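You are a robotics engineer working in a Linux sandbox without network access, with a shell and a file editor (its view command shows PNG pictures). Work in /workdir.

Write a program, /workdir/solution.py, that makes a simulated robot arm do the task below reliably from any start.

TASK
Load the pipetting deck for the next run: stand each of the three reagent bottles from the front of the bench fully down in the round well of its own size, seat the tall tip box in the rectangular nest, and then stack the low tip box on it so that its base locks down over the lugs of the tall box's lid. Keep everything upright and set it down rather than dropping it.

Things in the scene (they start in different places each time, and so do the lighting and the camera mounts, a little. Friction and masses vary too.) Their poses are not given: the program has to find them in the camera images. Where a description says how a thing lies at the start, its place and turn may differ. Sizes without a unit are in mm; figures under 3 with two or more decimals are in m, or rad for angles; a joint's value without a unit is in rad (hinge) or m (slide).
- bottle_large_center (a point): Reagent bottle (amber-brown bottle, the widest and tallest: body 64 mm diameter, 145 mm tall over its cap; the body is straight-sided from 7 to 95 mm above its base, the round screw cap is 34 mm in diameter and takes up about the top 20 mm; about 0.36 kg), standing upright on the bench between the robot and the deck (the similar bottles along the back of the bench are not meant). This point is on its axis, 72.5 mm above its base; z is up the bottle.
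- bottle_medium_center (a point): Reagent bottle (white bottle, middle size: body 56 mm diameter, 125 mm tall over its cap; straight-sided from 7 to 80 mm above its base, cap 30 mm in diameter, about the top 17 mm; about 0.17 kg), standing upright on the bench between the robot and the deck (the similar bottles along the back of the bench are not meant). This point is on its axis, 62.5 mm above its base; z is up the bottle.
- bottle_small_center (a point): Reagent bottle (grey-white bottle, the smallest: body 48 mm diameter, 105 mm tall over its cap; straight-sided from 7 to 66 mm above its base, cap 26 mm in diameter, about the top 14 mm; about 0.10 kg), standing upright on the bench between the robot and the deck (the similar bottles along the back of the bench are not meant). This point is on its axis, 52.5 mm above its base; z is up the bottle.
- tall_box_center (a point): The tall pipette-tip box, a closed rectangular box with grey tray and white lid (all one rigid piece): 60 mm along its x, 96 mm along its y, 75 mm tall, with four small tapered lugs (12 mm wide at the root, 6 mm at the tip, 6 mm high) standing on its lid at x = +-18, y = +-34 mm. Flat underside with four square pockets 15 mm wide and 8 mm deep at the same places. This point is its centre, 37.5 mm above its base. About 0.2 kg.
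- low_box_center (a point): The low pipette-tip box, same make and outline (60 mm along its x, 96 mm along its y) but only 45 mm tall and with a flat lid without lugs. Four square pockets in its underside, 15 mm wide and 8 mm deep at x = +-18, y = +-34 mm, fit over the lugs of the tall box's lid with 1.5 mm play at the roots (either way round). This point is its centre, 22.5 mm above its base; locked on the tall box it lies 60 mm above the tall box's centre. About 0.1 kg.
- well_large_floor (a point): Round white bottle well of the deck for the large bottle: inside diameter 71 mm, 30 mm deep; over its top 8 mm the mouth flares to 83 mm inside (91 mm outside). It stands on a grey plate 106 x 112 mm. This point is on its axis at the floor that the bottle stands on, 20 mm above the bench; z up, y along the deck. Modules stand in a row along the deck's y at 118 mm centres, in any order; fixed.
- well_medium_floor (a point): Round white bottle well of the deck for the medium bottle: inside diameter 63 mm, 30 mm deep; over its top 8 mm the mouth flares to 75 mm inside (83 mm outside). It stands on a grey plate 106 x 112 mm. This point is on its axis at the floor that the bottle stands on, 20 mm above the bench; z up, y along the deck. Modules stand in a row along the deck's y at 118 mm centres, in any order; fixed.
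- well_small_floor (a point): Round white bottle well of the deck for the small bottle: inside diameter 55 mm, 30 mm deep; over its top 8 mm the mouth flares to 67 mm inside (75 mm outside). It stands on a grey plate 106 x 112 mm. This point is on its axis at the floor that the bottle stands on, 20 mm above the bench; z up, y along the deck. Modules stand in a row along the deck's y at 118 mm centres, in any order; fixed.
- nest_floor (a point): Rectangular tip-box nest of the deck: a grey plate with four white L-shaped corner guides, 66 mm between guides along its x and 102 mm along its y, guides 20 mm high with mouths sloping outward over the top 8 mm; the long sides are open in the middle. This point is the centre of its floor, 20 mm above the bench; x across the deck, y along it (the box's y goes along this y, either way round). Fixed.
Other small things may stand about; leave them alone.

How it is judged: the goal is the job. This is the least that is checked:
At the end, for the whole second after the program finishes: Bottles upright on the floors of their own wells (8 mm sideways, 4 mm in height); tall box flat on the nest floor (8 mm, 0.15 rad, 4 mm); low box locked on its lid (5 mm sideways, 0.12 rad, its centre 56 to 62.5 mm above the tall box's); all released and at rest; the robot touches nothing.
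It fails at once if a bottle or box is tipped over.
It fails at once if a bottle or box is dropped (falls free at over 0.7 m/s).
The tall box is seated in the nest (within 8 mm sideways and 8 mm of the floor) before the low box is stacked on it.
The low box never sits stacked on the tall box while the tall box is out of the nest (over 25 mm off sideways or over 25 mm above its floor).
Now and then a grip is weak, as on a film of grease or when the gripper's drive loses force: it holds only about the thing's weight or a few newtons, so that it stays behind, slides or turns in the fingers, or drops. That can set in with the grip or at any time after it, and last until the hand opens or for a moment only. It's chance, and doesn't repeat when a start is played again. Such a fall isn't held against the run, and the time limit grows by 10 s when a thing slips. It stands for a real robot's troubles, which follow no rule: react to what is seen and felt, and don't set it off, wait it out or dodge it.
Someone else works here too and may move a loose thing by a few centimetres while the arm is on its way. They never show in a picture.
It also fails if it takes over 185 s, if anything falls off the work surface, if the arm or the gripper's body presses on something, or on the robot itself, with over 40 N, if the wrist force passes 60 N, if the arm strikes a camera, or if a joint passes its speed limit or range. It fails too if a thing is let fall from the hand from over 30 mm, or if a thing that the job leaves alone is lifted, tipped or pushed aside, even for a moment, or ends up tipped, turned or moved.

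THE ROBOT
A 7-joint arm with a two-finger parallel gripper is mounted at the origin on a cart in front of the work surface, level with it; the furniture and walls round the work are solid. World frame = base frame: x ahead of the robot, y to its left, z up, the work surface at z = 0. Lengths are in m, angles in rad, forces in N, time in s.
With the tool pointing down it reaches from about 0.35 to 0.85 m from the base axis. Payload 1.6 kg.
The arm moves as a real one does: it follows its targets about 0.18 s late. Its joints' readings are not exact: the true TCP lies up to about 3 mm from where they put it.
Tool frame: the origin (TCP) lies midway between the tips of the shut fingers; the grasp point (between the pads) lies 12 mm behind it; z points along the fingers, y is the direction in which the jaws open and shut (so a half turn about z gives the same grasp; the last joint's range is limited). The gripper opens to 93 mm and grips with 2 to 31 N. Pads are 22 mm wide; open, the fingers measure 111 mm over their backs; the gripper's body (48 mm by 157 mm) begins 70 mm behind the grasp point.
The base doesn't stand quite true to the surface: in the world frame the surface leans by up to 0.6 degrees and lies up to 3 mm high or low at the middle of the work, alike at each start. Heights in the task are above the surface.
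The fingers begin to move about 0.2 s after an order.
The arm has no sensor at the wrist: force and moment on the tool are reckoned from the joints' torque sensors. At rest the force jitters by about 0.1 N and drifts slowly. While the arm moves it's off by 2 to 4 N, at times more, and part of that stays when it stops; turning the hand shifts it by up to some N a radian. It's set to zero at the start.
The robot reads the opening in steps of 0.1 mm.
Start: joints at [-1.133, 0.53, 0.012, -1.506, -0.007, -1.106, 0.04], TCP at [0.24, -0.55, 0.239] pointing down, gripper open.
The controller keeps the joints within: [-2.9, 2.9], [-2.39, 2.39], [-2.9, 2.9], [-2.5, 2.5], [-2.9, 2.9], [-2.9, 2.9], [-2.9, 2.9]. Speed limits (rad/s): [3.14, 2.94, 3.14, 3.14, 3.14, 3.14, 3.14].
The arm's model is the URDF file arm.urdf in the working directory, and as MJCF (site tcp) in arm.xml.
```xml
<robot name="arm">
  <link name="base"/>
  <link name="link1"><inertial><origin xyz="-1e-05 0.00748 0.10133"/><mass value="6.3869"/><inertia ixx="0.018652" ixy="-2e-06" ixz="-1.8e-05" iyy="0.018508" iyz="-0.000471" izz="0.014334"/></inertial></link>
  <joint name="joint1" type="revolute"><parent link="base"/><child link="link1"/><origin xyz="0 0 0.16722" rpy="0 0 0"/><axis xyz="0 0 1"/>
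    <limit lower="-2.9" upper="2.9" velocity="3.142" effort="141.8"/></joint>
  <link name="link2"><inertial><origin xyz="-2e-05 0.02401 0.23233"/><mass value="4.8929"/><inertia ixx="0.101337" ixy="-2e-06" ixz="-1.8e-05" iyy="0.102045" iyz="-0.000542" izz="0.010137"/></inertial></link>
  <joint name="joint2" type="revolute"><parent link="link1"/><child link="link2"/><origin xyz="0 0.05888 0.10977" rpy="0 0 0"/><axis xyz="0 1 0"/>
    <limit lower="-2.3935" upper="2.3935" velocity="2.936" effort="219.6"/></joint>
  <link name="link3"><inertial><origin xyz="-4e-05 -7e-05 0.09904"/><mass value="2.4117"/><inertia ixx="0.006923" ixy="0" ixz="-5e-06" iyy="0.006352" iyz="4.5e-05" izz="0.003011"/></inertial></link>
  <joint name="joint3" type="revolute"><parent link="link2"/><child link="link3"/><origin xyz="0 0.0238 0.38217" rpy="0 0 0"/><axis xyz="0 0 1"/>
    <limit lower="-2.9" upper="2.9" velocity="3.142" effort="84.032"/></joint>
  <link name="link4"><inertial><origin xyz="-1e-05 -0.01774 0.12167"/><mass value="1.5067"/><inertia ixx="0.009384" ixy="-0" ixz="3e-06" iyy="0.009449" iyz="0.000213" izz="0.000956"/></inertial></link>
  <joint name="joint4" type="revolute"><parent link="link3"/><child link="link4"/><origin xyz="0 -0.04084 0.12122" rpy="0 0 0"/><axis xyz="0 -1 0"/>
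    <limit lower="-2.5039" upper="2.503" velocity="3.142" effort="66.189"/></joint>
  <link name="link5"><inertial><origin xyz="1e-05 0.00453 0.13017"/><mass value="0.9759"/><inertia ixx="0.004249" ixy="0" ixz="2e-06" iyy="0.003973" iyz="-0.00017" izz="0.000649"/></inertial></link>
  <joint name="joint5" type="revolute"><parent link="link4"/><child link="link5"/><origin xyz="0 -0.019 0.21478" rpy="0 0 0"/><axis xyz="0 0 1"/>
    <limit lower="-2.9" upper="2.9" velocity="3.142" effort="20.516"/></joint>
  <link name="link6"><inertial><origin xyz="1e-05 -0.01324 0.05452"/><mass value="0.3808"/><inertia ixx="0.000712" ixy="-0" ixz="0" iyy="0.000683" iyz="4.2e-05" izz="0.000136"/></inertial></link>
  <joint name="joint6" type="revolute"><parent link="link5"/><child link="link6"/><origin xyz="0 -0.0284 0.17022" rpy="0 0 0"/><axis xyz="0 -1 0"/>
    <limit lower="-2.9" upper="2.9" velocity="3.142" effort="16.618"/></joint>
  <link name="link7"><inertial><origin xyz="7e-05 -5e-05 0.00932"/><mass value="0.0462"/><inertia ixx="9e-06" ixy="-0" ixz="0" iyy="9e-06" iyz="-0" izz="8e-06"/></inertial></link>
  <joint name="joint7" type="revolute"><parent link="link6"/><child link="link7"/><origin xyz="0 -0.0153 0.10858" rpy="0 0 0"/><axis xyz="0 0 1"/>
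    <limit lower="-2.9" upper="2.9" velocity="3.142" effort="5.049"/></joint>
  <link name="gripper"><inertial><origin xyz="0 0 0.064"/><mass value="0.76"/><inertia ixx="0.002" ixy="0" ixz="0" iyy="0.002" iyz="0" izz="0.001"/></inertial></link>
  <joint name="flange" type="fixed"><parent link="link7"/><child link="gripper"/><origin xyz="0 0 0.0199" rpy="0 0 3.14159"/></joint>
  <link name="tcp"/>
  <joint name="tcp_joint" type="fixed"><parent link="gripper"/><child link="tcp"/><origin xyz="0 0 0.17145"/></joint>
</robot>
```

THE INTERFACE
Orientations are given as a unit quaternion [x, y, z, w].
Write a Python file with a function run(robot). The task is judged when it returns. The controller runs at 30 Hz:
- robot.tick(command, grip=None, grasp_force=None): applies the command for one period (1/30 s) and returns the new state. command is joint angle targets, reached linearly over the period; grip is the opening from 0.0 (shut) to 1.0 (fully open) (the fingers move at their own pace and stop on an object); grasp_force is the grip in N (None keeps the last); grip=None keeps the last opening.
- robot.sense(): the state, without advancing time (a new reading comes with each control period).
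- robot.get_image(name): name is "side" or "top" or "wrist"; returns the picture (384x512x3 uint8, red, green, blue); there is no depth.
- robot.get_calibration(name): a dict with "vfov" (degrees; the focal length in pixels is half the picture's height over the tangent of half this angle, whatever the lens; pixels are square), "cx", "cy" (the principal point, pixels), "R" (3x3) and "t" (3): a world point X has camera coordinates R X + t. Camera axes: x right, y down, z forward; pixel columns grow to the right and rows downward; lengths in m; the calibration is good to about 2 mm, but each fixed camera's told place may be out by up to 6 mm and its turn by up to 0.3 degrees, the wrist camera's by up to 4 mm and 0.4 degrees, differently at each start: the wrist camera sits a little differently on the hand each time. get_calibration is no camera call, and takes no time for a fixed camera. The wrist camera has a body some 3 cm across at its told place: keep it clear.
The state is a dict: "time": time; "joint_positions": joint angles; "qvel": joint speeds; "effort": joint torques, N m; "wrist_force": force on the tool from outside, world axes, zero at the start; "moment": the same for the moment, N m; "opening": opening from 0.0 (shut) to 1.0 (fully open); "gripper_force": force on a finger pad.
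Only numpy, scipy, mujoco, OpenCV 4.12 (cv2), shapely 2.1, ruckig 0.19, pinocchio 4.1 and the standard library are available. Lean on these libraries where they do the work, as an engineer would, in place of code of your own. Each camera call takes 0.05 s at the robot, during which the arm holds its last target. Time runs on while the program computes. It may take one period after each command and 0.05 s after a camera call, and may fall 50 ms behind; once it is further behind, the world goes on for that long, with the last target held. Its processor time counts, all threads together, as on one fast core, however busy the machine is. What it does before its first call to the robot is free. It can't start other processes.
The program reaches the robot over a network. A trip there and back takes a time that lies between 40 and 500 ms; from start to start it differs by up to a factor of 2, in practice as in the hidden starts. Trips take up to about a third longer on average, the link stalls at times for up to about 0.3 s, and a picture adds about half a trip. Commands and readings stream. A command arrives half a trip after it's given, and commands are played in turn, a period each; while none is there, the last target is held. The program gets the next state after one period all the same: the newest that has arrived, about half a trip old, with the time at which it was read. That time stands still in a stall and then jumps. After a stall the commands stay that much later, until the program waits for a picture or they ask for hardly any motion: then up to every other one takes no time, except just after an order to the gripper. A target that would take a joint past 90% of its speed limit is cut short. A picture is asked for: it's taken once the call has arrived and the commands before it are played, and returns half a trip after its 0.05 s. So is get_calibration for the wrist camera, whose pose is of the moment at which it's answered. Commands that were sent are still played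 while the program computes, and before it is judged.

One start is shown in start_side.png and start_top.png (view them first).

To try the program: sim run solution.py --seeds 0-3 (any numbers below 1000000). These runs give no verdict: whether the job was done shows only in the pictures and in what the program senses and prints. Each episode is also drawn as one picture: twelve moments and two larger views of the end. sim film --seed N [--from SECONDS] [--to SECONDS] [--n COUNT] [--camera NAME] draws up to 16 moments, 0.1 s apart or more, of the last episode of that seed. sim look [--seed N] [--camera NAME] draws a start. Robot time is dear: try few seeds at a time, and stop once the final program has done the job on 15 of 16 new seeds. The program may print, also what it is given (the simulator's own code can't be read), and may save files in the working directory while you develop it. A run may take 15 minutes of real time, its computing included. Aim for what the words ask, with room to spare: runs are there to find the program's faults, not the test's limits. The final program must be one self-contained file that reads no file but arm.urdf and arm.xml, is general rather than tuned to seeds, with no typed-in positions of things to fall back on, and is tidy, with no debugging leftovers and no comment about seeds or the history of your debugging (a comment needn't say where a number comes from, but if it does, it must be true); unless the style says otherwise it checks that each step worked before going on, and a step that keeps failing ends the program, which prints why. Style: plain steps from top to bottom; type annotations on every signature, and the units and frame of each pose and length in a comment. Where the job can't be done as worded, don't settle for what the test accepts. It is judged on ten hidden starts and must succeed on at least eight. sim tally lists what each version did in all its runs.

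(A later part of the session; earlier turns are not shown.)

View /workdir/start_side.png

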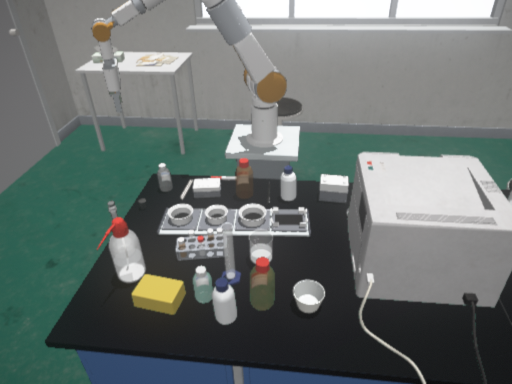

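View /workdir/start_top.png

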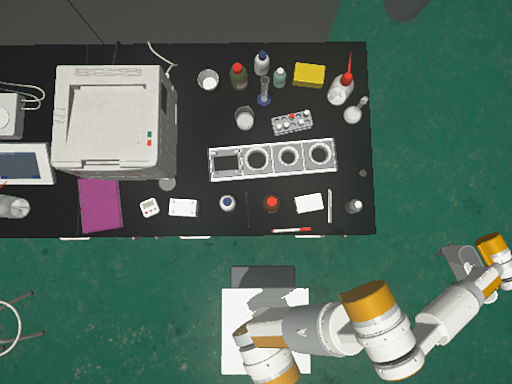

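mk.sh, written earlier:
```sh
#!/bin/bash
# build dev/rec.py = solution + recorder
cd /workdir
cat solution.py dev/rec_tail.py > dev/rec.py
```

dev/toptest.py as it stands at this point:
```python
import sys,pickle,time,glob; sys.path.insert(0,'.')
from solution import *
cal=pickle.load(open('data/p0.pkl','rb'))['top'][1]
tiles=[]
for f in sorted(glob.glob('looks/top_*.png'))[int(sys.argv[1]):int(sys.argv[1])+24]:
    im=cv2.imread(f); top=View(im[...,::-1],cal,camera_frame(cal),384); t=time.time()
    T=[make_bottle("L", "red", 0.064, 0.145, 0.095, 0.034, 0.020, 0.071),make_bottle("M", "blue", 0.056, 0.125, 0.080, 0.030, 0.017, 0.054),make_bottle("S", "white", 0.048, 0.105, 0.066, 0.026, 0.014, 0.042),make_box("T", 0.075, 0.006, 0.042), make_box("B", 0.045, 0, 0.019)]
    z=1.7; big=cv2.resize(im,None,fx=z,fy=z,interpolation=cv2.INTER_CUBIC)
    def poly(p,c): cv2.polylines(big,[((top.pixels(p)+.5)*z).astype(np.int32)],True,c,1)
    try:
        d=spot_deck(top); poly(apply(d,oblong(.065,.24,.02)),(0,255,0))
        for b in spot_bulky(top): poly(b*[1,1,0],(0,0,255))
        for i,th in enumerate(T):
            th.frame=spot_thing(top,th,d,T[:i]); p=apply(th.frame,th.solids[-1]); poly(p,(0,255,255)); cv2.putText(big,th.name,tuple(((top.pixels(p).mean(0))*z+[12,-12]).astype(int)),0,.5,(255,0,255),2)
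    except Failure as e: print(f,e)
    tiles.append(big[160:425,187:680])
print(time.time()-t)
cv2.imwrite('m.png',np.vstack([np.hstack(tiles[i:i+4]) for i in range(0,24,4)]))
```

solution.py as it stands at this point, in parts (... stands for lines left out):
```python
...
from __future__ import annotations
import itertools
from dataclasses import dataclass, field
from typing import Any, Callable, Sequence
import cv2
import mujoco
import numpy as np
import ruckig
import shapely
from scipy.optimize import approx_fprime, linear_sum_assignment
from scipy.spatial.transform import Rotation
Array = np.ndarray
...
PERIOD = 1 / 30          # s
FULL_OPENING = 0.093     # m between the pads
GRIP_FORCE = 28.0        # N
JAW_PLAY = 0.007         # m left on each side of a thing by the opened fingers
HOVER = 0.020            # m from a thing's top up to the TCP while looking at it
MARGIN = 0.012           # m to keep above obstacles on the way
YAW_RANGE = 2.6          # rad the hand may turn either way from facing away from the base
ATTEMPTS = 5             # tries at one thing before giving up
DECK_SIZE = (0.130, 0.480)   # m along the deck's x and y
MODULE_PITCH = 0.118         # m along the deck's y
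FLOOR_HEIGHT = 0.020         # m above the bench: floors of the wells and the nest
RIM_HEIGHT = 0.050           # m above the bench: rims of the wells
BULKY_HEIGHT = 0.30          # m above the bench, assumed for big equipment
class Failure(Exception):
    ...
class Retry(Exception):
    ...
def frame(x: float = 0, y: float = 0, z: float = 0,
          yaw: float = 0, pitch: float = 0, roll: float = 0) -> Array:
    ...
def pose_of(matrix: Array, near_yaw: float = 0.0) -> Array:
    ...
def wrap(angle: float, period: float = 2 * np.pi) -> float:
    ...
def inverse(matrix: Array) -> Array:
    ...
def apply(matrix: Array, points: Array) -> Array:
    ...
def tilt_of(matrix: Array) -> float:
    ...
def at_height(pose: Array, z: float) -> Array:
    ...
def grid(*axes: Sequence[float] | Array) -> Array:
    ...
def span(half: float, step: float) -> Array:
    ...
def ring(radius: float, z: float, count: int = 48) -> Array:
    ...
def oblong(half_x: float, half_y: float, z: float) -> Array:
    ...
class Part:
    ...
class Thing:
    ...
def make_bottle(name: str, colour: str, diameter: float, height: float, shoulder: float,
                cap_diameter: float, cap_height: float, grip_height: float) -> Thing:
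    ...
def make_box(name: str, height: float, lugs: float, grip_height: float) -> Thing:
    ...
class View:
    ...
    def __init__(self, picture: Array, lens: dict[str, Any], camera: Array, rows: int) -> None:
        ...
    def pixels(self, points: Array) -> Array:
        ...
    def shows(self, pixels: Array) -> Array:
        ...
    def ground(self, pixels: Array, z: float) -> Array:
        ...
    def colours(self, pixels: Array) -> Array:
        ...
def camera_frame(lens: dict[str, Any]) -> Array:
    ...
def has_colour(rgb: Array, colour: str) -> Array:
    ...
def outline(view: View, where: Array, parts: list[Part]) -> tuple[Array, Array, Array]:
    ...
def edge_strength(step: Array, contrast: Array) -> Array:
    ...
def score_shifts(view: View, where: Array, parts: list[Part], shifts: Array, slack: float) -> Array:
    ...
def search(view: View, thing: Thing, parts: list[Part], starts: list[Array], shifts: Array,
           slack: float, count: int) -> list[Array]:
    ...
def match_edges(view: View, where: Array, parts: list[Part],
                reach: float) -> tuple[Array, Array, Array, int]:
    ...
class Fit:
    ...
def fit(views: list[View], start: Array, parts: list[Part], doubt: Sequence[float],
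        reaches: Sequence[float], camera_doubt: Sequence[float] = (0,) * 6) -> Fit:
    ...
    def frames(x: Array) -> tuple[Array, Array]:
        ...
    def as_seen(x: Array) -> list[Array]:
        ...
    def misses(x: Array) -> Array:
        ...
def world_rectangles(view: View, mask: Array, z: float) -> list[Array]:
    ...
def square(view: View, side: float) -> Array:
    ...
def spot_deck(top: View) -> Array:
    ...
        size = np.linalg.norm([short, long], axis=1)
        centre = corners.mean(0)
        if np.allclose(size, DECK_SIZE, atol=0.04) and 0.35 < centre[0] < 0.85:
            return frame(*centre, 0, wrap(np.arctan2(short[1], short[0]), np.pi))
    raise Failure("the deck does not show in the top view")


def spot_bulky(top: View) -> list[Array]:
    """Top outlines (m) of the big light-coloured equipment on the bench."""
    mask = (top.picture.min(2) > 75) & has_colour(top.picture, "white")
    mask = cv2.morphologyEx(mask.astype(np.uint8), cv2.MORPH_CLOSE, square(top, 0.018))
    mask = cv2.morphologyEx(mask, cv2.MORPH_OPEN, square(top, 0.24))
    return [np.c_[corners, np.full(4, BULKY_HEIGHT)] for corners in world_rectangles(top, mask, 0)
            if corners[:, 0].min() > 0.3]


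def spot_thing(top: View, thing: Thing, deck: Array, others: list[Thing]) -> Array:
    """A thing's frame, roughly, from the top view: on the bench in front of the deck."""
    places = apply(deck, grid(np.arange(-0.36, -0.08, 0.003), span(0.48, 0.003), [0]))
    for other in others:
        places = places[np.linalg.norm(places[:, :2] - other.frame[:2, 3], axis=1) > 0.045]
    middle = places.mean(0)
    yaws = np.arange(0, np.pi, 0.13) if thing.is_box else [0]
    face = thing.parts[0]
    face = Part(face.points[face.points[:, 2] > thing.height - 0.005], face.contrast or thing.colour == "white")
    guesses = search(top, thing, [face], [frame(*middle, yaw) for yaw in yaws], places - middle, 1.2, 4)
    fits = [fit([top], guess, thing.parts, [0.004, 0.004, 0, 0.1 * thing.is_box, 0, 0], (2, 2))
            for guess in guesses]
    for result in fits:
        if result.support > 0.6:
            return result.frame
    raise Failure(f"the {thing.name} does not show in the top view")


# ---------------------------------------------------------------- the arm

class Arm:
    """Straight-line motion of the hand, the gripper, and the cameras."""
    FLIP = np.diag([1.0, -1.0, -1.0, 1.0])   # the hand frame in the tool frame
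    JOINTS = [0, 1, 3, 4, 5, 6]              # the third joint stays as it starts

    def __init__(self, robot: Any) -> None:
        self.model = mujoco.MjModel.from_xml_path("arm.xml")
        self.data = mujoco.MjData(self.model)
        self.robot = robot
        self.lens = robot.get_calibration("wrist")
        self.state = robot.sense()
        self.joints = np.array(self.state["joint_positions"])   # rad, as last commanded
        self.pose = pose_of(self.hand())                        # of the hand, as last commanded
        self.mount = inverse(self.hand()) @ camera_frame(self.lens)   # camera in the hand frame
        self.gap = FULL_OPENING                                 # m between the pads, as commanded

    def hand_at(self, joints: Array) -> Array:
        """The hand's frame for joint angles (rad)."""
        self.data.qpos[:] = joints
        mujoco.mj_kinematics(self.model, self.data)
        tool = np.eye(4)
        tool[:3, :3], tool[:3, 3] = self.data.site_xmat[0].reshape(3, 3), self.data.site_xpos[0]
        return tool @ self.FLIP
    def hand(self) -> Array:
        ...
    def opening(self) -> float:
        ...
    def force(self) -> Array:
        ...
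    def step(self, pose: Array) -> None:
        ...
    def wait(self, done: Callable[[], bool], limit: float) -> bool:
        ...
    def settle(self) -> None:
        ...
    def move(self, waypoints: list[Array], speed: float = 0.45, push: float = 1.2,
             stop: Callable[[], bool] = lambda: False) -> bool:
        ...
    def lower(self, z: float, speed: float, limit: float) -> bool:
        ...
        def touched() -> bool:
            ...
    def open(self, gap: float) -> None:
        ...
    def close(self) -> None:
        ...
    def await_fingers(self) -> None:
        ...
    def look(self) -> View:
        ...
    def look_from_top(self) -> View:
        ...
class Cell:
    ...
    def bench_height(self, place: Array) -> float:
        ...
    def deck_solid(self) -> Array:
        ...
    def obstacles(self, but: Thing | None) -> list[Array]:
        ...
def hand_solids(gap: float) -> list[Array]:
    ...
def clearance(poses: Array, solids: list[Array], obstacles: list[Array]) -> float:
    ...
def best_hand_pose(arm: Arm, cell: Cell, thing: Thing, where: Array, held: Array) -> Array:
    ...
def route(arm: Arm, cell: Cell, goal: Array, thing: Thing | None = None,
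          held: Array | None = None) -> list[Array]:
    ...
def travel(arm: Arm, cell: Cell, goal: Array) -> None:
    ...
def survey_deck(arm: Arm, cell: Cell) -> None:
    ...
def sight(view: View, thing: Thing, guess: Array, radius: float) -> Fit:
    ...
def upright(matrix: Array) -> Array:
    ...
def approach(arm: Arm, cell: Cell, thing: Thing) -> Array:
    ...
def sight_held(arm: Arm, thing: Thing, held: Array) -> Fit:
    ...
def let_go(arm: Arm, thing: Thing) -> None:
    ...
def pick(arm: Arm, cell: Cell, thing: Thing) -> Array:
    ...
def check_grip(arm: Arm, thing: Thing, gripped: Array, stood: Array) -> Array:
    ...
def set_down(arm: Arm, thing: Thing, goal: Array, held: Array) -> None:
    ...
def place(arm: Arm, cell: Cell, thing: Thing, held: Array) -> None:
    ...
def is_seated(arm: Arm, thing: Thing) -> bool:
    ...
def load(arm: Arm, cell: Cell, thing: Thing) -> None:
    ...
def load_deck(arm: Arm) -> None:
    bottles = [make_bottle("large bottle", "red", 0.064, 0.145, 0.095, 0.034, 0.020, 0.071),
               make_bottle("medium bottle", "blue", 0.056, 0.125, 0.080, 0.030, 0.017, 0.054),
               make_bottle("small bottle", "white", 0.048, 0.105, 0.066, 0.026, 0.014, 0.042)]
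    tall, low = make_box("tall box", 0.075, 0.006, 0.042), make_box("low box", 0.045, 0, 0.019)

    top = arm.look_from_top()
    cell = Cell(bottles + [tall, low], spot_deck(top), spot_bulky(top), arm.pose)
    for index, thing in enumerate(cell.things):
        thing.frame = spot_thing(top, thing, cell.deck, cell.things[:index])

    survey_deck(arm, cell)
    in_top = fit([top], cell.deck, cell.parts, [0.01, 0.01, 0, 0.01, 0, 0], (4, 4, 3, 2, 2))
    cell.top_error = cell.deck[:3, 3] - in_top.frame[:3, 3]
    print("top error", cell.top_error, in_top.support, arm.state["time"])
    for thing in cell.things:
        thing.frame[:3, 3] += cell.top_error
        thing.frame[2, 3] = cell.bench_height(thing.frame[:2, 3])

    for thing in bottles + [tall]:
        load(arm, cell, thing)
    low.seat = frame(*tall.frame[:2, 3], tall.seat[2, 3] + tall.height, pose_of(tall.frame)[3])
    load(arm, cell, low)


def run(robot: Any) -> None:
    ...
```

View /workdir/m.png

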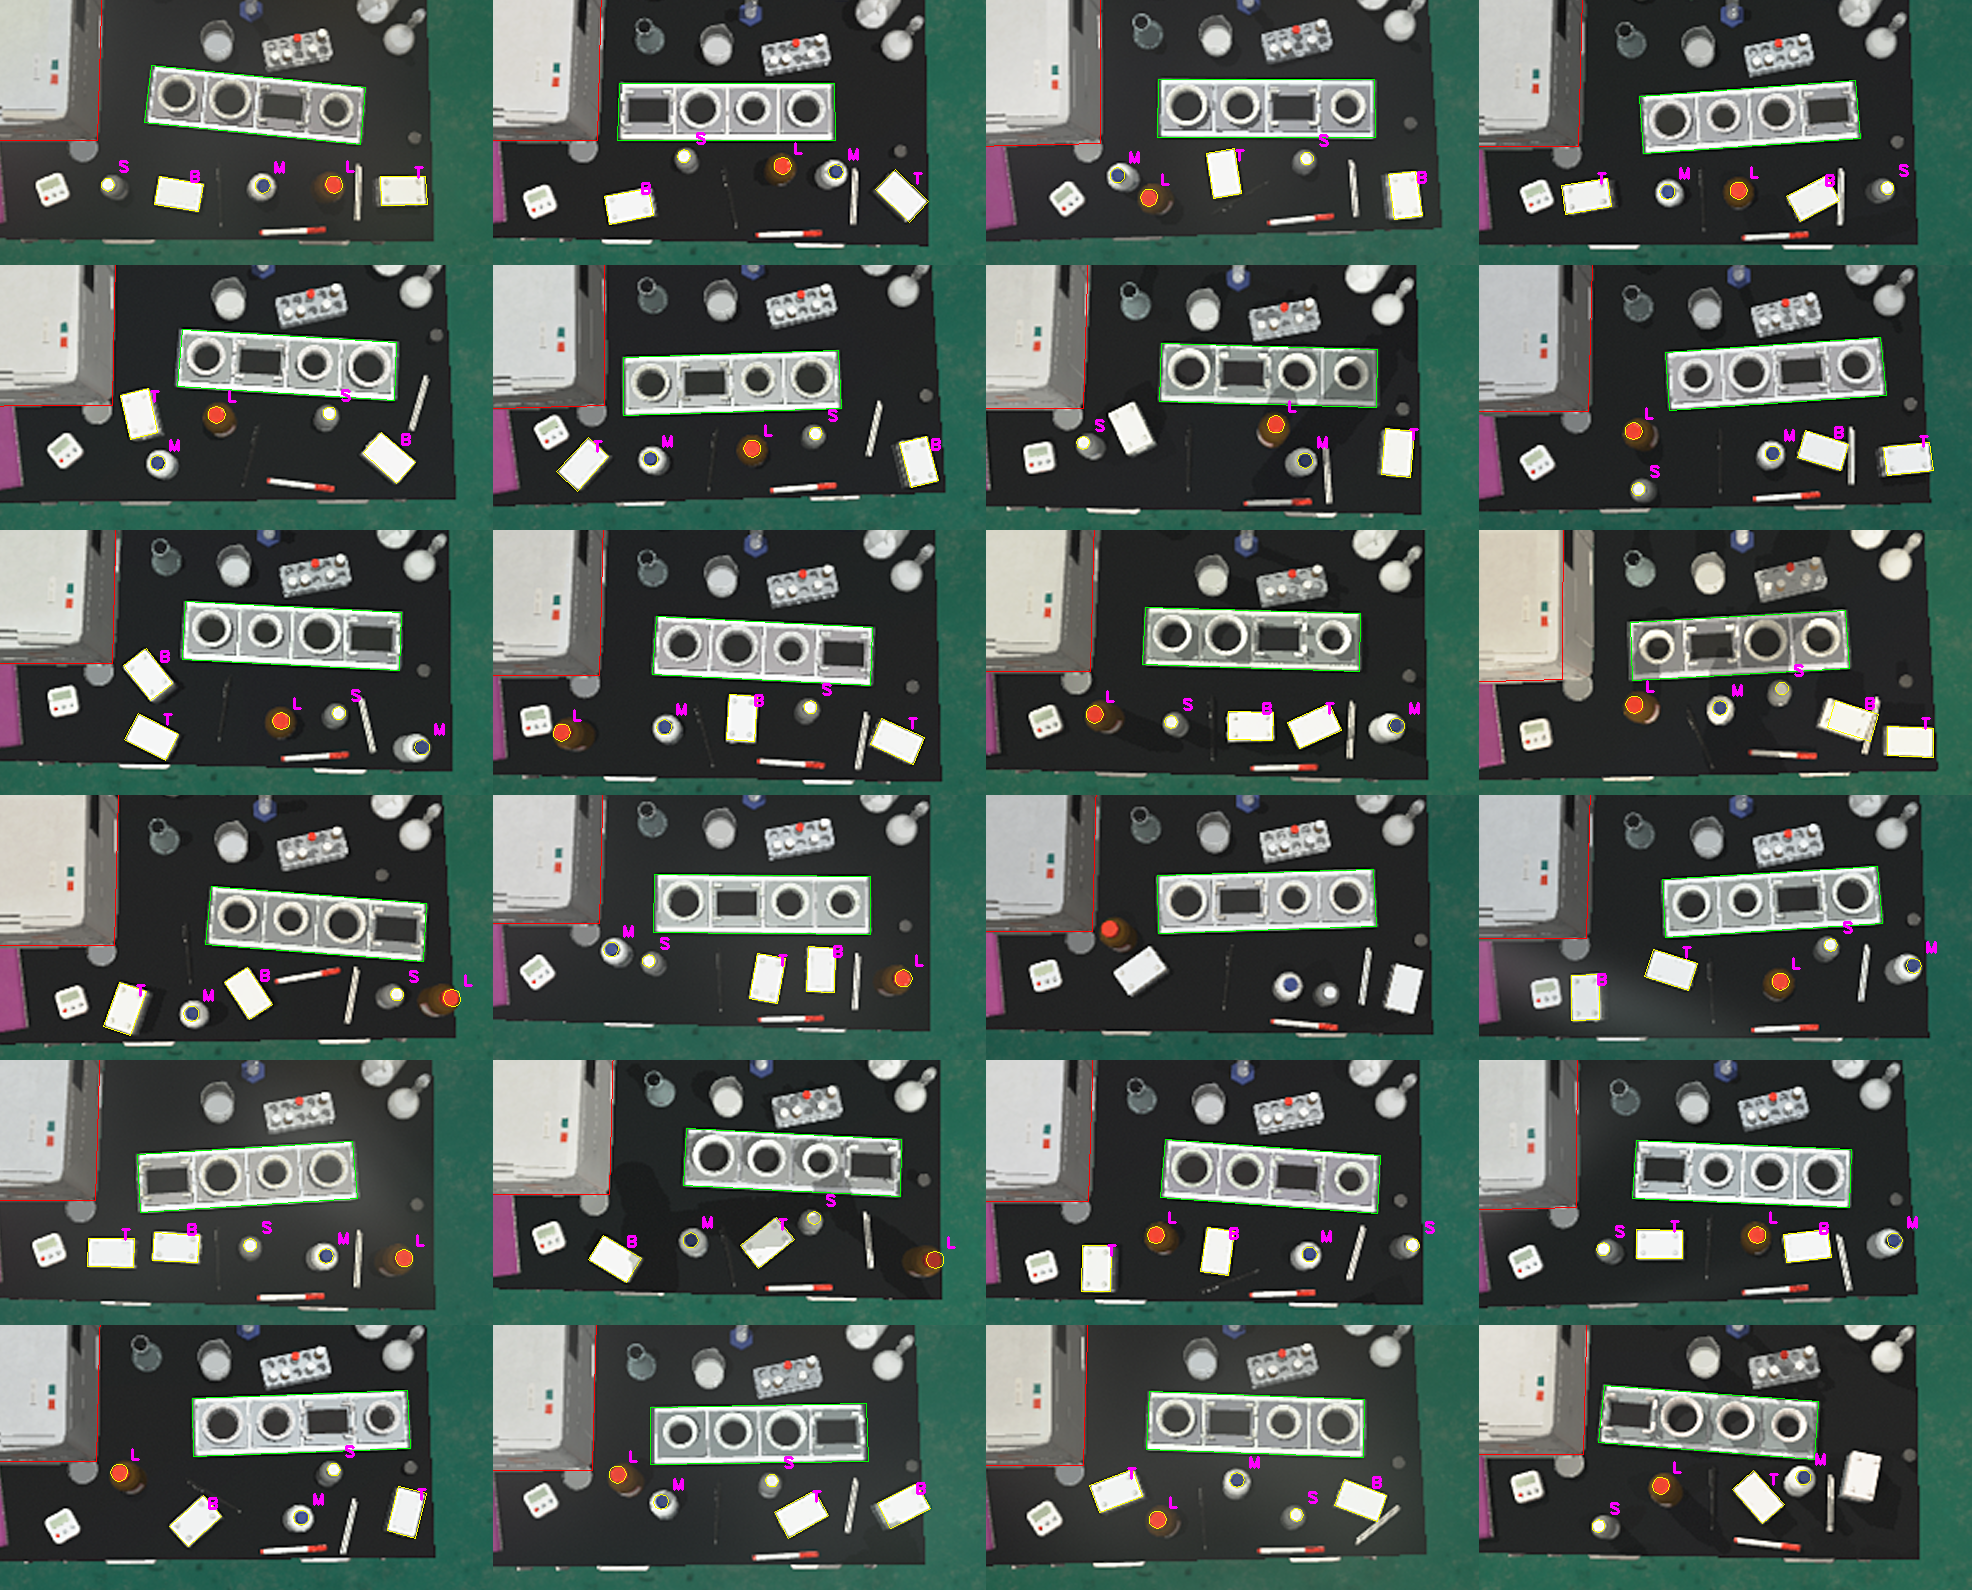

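```bash
cd /workdir; python - <<'E'
s=open('solution.py').read()
a=s.index("def spot_bulky"); b=s.index("# ---------------------------------------------------------------- the arm")
s=s[:a]+'''def spot_bulky(top: View) -> list[Array]:
    """Top outlines (m) of the big light-coloured equipment on the bench."""
    red, green, _ = np.moveaxis(top.picture, -1, 0)
    mask = ((green > 70) & (green < 1.25 * red)).astype(np.uint8)
    mask = cv2.morphologyEx(mask, cv2.MORPH_CLOSE, square(top, 0.018))
    mask = cv2.morphologyEx(mask, cv2.MORPH_OPEN, square(top, 0.30))
    return [np.c_[corners, np.full(4, BULKY_HEIGHT)] for corners in world_rectangles(top, mask, 0)
            if corners[:, 0].min() > 0.3]


def spot_thing(top: View, thing: Thing, deck: Array, others: list[Thing]) -> Array:
    """A thing's frame, roughly, by its cap or lid in the top view: on the bench at the deck's
    near side, away from the other things."""
    places = grid(np.arange(-0.36, 0, 0.003), span(0.50, 0.003), [0])
    places = apply(deck, places[(np.abs(places[:, :2]) > np.array(DECK_SIZE) / 2 + 0.015).any(1)])
    for other in others:
        places = places[np.linalg.norm(places[:, :2] - other.frame[:2, 3], axis=1) > 0.045]
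    middle = places.mean(0)
    yaws = np.arange(0, np.pi, 0.13) if thing.is_box else [0]
    points = thing.parts[0].points
    face = [Part(points[points[:, 2] > thing.height - 0.005], int(thing.colour == "white"))]
    for guess in search(top, thing, face, [frame(*middle, yaw) for yaw in yaws], places - middle, 1.2, 4):
        found = fit([top], guess, face if thing.is_box else thing.parts,
                    [0.004, 0.004, 0, 0.1 * thing.is_box, 0, 0], (2, 2))
        if found.support > 0.55:
            return found.frame
    raise Failure(f"the {thing.name} does not show in the top view")


def lug_shade(top: View, box: Thing) -> float:
    """How much darker a box's lid is in the top view where a tall box has its lugs."""
    spots = oblong(0.034, 0.018, box.height)[:, None] + ring(0.004, 0, 8)
    grey = top.colours(top.pixels(apply(box.frame, spots))).mean(2)
    lid = top.colours(top.pixels(apply(box.frame, ring(0.012, box.height)[None]))).mean(2)
    return float(np.median(1 - grey.min(1) / np.median(lid)))


def swap_boxes(tall: Thing, low: Thing, eye: Array) -> None:
    """Exchange the boxes' frames, keeping each lid on its line of sight from eye (m)."""
    moved = []
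    for old, new in ((low, tall), (tall, low)):
        sight_line = old.frame[:3, 3] + [0, 0, old.height] - eye
        moved.append(frame(*sight_line[:2] * (new.height - old.height) / sight_line[2]) @ old.frame)
    tall.frame, low.frame = moved


'''+s[b:]
s=s.replace('''cell.things[:index])

''','''cell.things[:index])
    if lug_shade(top, low) > lug_shade(top, tall):
        swap_boxes(tall, low, top.camera[:3, 3])

''')
open('solution.py','w').write(s)
s=open('dev/toptest.py').read()
s=s.replace("            th.frame=spot_thing(top,th,d,T[:i]); p=","            th.frame=spot_thing(top,th,d,T[:i])\n        a,b=lug_shade(top,T[3]),lug_shade(top,T[4]); print(round(max(a,b),2),round(min(a,b),2),end=' | ')\n        if b>a: swap_boxes(T[3],T[4],top.camera[:3,3])\n        for th in T:\n            p=")
open('dev/toptest.py','w').write(s)
E
OMP_NUM_THREADS=1 python dev/toptest.py 0; dev/mk.sh; sim run dev/rec.py --seeds 0
```

View /workdir/m.png

```text
seed 0: stopped at 0.23 s: the program stopped with an error, or used up its computing time (0.23 s)
  peaks (forces smoothed over 0.04 s; joint_speed as a share of its limit): {'wrist_N': 0.01, 'joint_speed': 0.0}
  printed:
    Traceback (most recent call last):
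      File "/workdir/dev/rec.py", line 902, in run
        try: _run(_R)
             ~~~~^^^^
      File "/workdir/dev/rec.py", line 871, in run
        load_deck(Arm(robot))
        ~~~~~~~~~^^^^^^^^^^^^
      File "/workdir/dev/rec.py", line 850, in load_deck
        thing.frame = spot_thing(top, thing, cell.deck, cell.things[:index])
                      ~~~~~~~~~~^^^^^^^^^^^^^^^^^^^^^^^^^^^^^^^^^^^^^^^^^^^^
      File "/workdir/dev/rec.py", line 385, in spot_thing
        for guess in search(top, thing, face, [frame(*middle, yaw) for yaw in yaws], places - middle, 1.2, 4):
                     ~~~~~~^^^^^^^^^^^^^^^^^^^^^^^^^^^^^^^^^^^^^^^^^^^^^^^^^^^^^^^^^^^^^^^^^^^^^^^^^^^^^^^^^^
      File "/workdir/dev/rec.py", line 259, in search
        likely = shifts[has_colour(view.colours(pixels[None])[0], thing.colour) | ~view.shows(pixels)]
                                   ~~~~~~~~~~~~^^^^^^^^^^^^^^
      File "/workdir/dev/rec.py", line 188, in colours
        return cv2.remap(self.picture, pixels.astype(np.float32), None, cv2.INTER_LINEAR,
               ~~~~~~~~~^^^^^^^^^^^^^^^^^^^^^^^^^^^^^^^^^^^^^^^^^^^^^^^^^^^^^^^^^^^^^^^^^
    cv2.error: OpenCV(4.12.0) /io/opencv/modules/imgproc/src/imgwarp.cpp:1713: error: (-215:Assertion failed) dst.cols < SHRT_MAX && dst.rows < SHRT_MAX && src.cols < SHRT_MAX && src.rows < SHRT_MAX in function 'remap'
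    
    data/r_1799223004729.pkl
1 run
Traceback (most recent call last):
  File "/workdir/dev/toptest.py", line 14, in <module>
    th.frame=spot_thing(top,th,d,T[:i])
             ~~~~~~~~~~^^^^^^^^^^^^^^^^
  File "/workdir/solution.py", line 385, in spot_thing
    for guess in search(top, thing, face, [frame(*middle, yaw) for yaw in yaws], places - middle, 1.2, 4):
                 ~~~~~~^^^^^^^^^^^^^^^^^^^^^^^^^^^^^^^^^^^^^^^^^^^^^^^^^^^^^^^^^^^^^^^^^^^^^^^^^^^^^^^^^^
  File "/workdir/solution.py", line 259, in search
    likely = shifts[has_colour(view.colours(pixels[None])[0], thing.colour) | ~view.shows(pixels)]
                               ~~~~~~~~~~~~^^^^^^^^^^^^^^
  File "/workdir/solution.py", line 188, in colours
    return cv2.remap(self.picture, pixels.astype(np.float32), None, cv2.INTER_LINEAR,
           ~~~~~~~~~^^^^^^^^^^^^^^^^^^^^^^^^^^^^^^^^^^^^^^^^^^^^^^^^^^^^^^^^^^^^^^^^^
cv2.error: OpenCV(4.12.0) /io/opencv/modules/imgproc/src/imgwarp.cpp:1713: error: (-215:Assertion failed) dst.cols < SHRT_MAX && dst.rows < SHRT_MAX && src.cols < SHRT_MAX && src.rows < SHRT_MAX in function 'remap'
```

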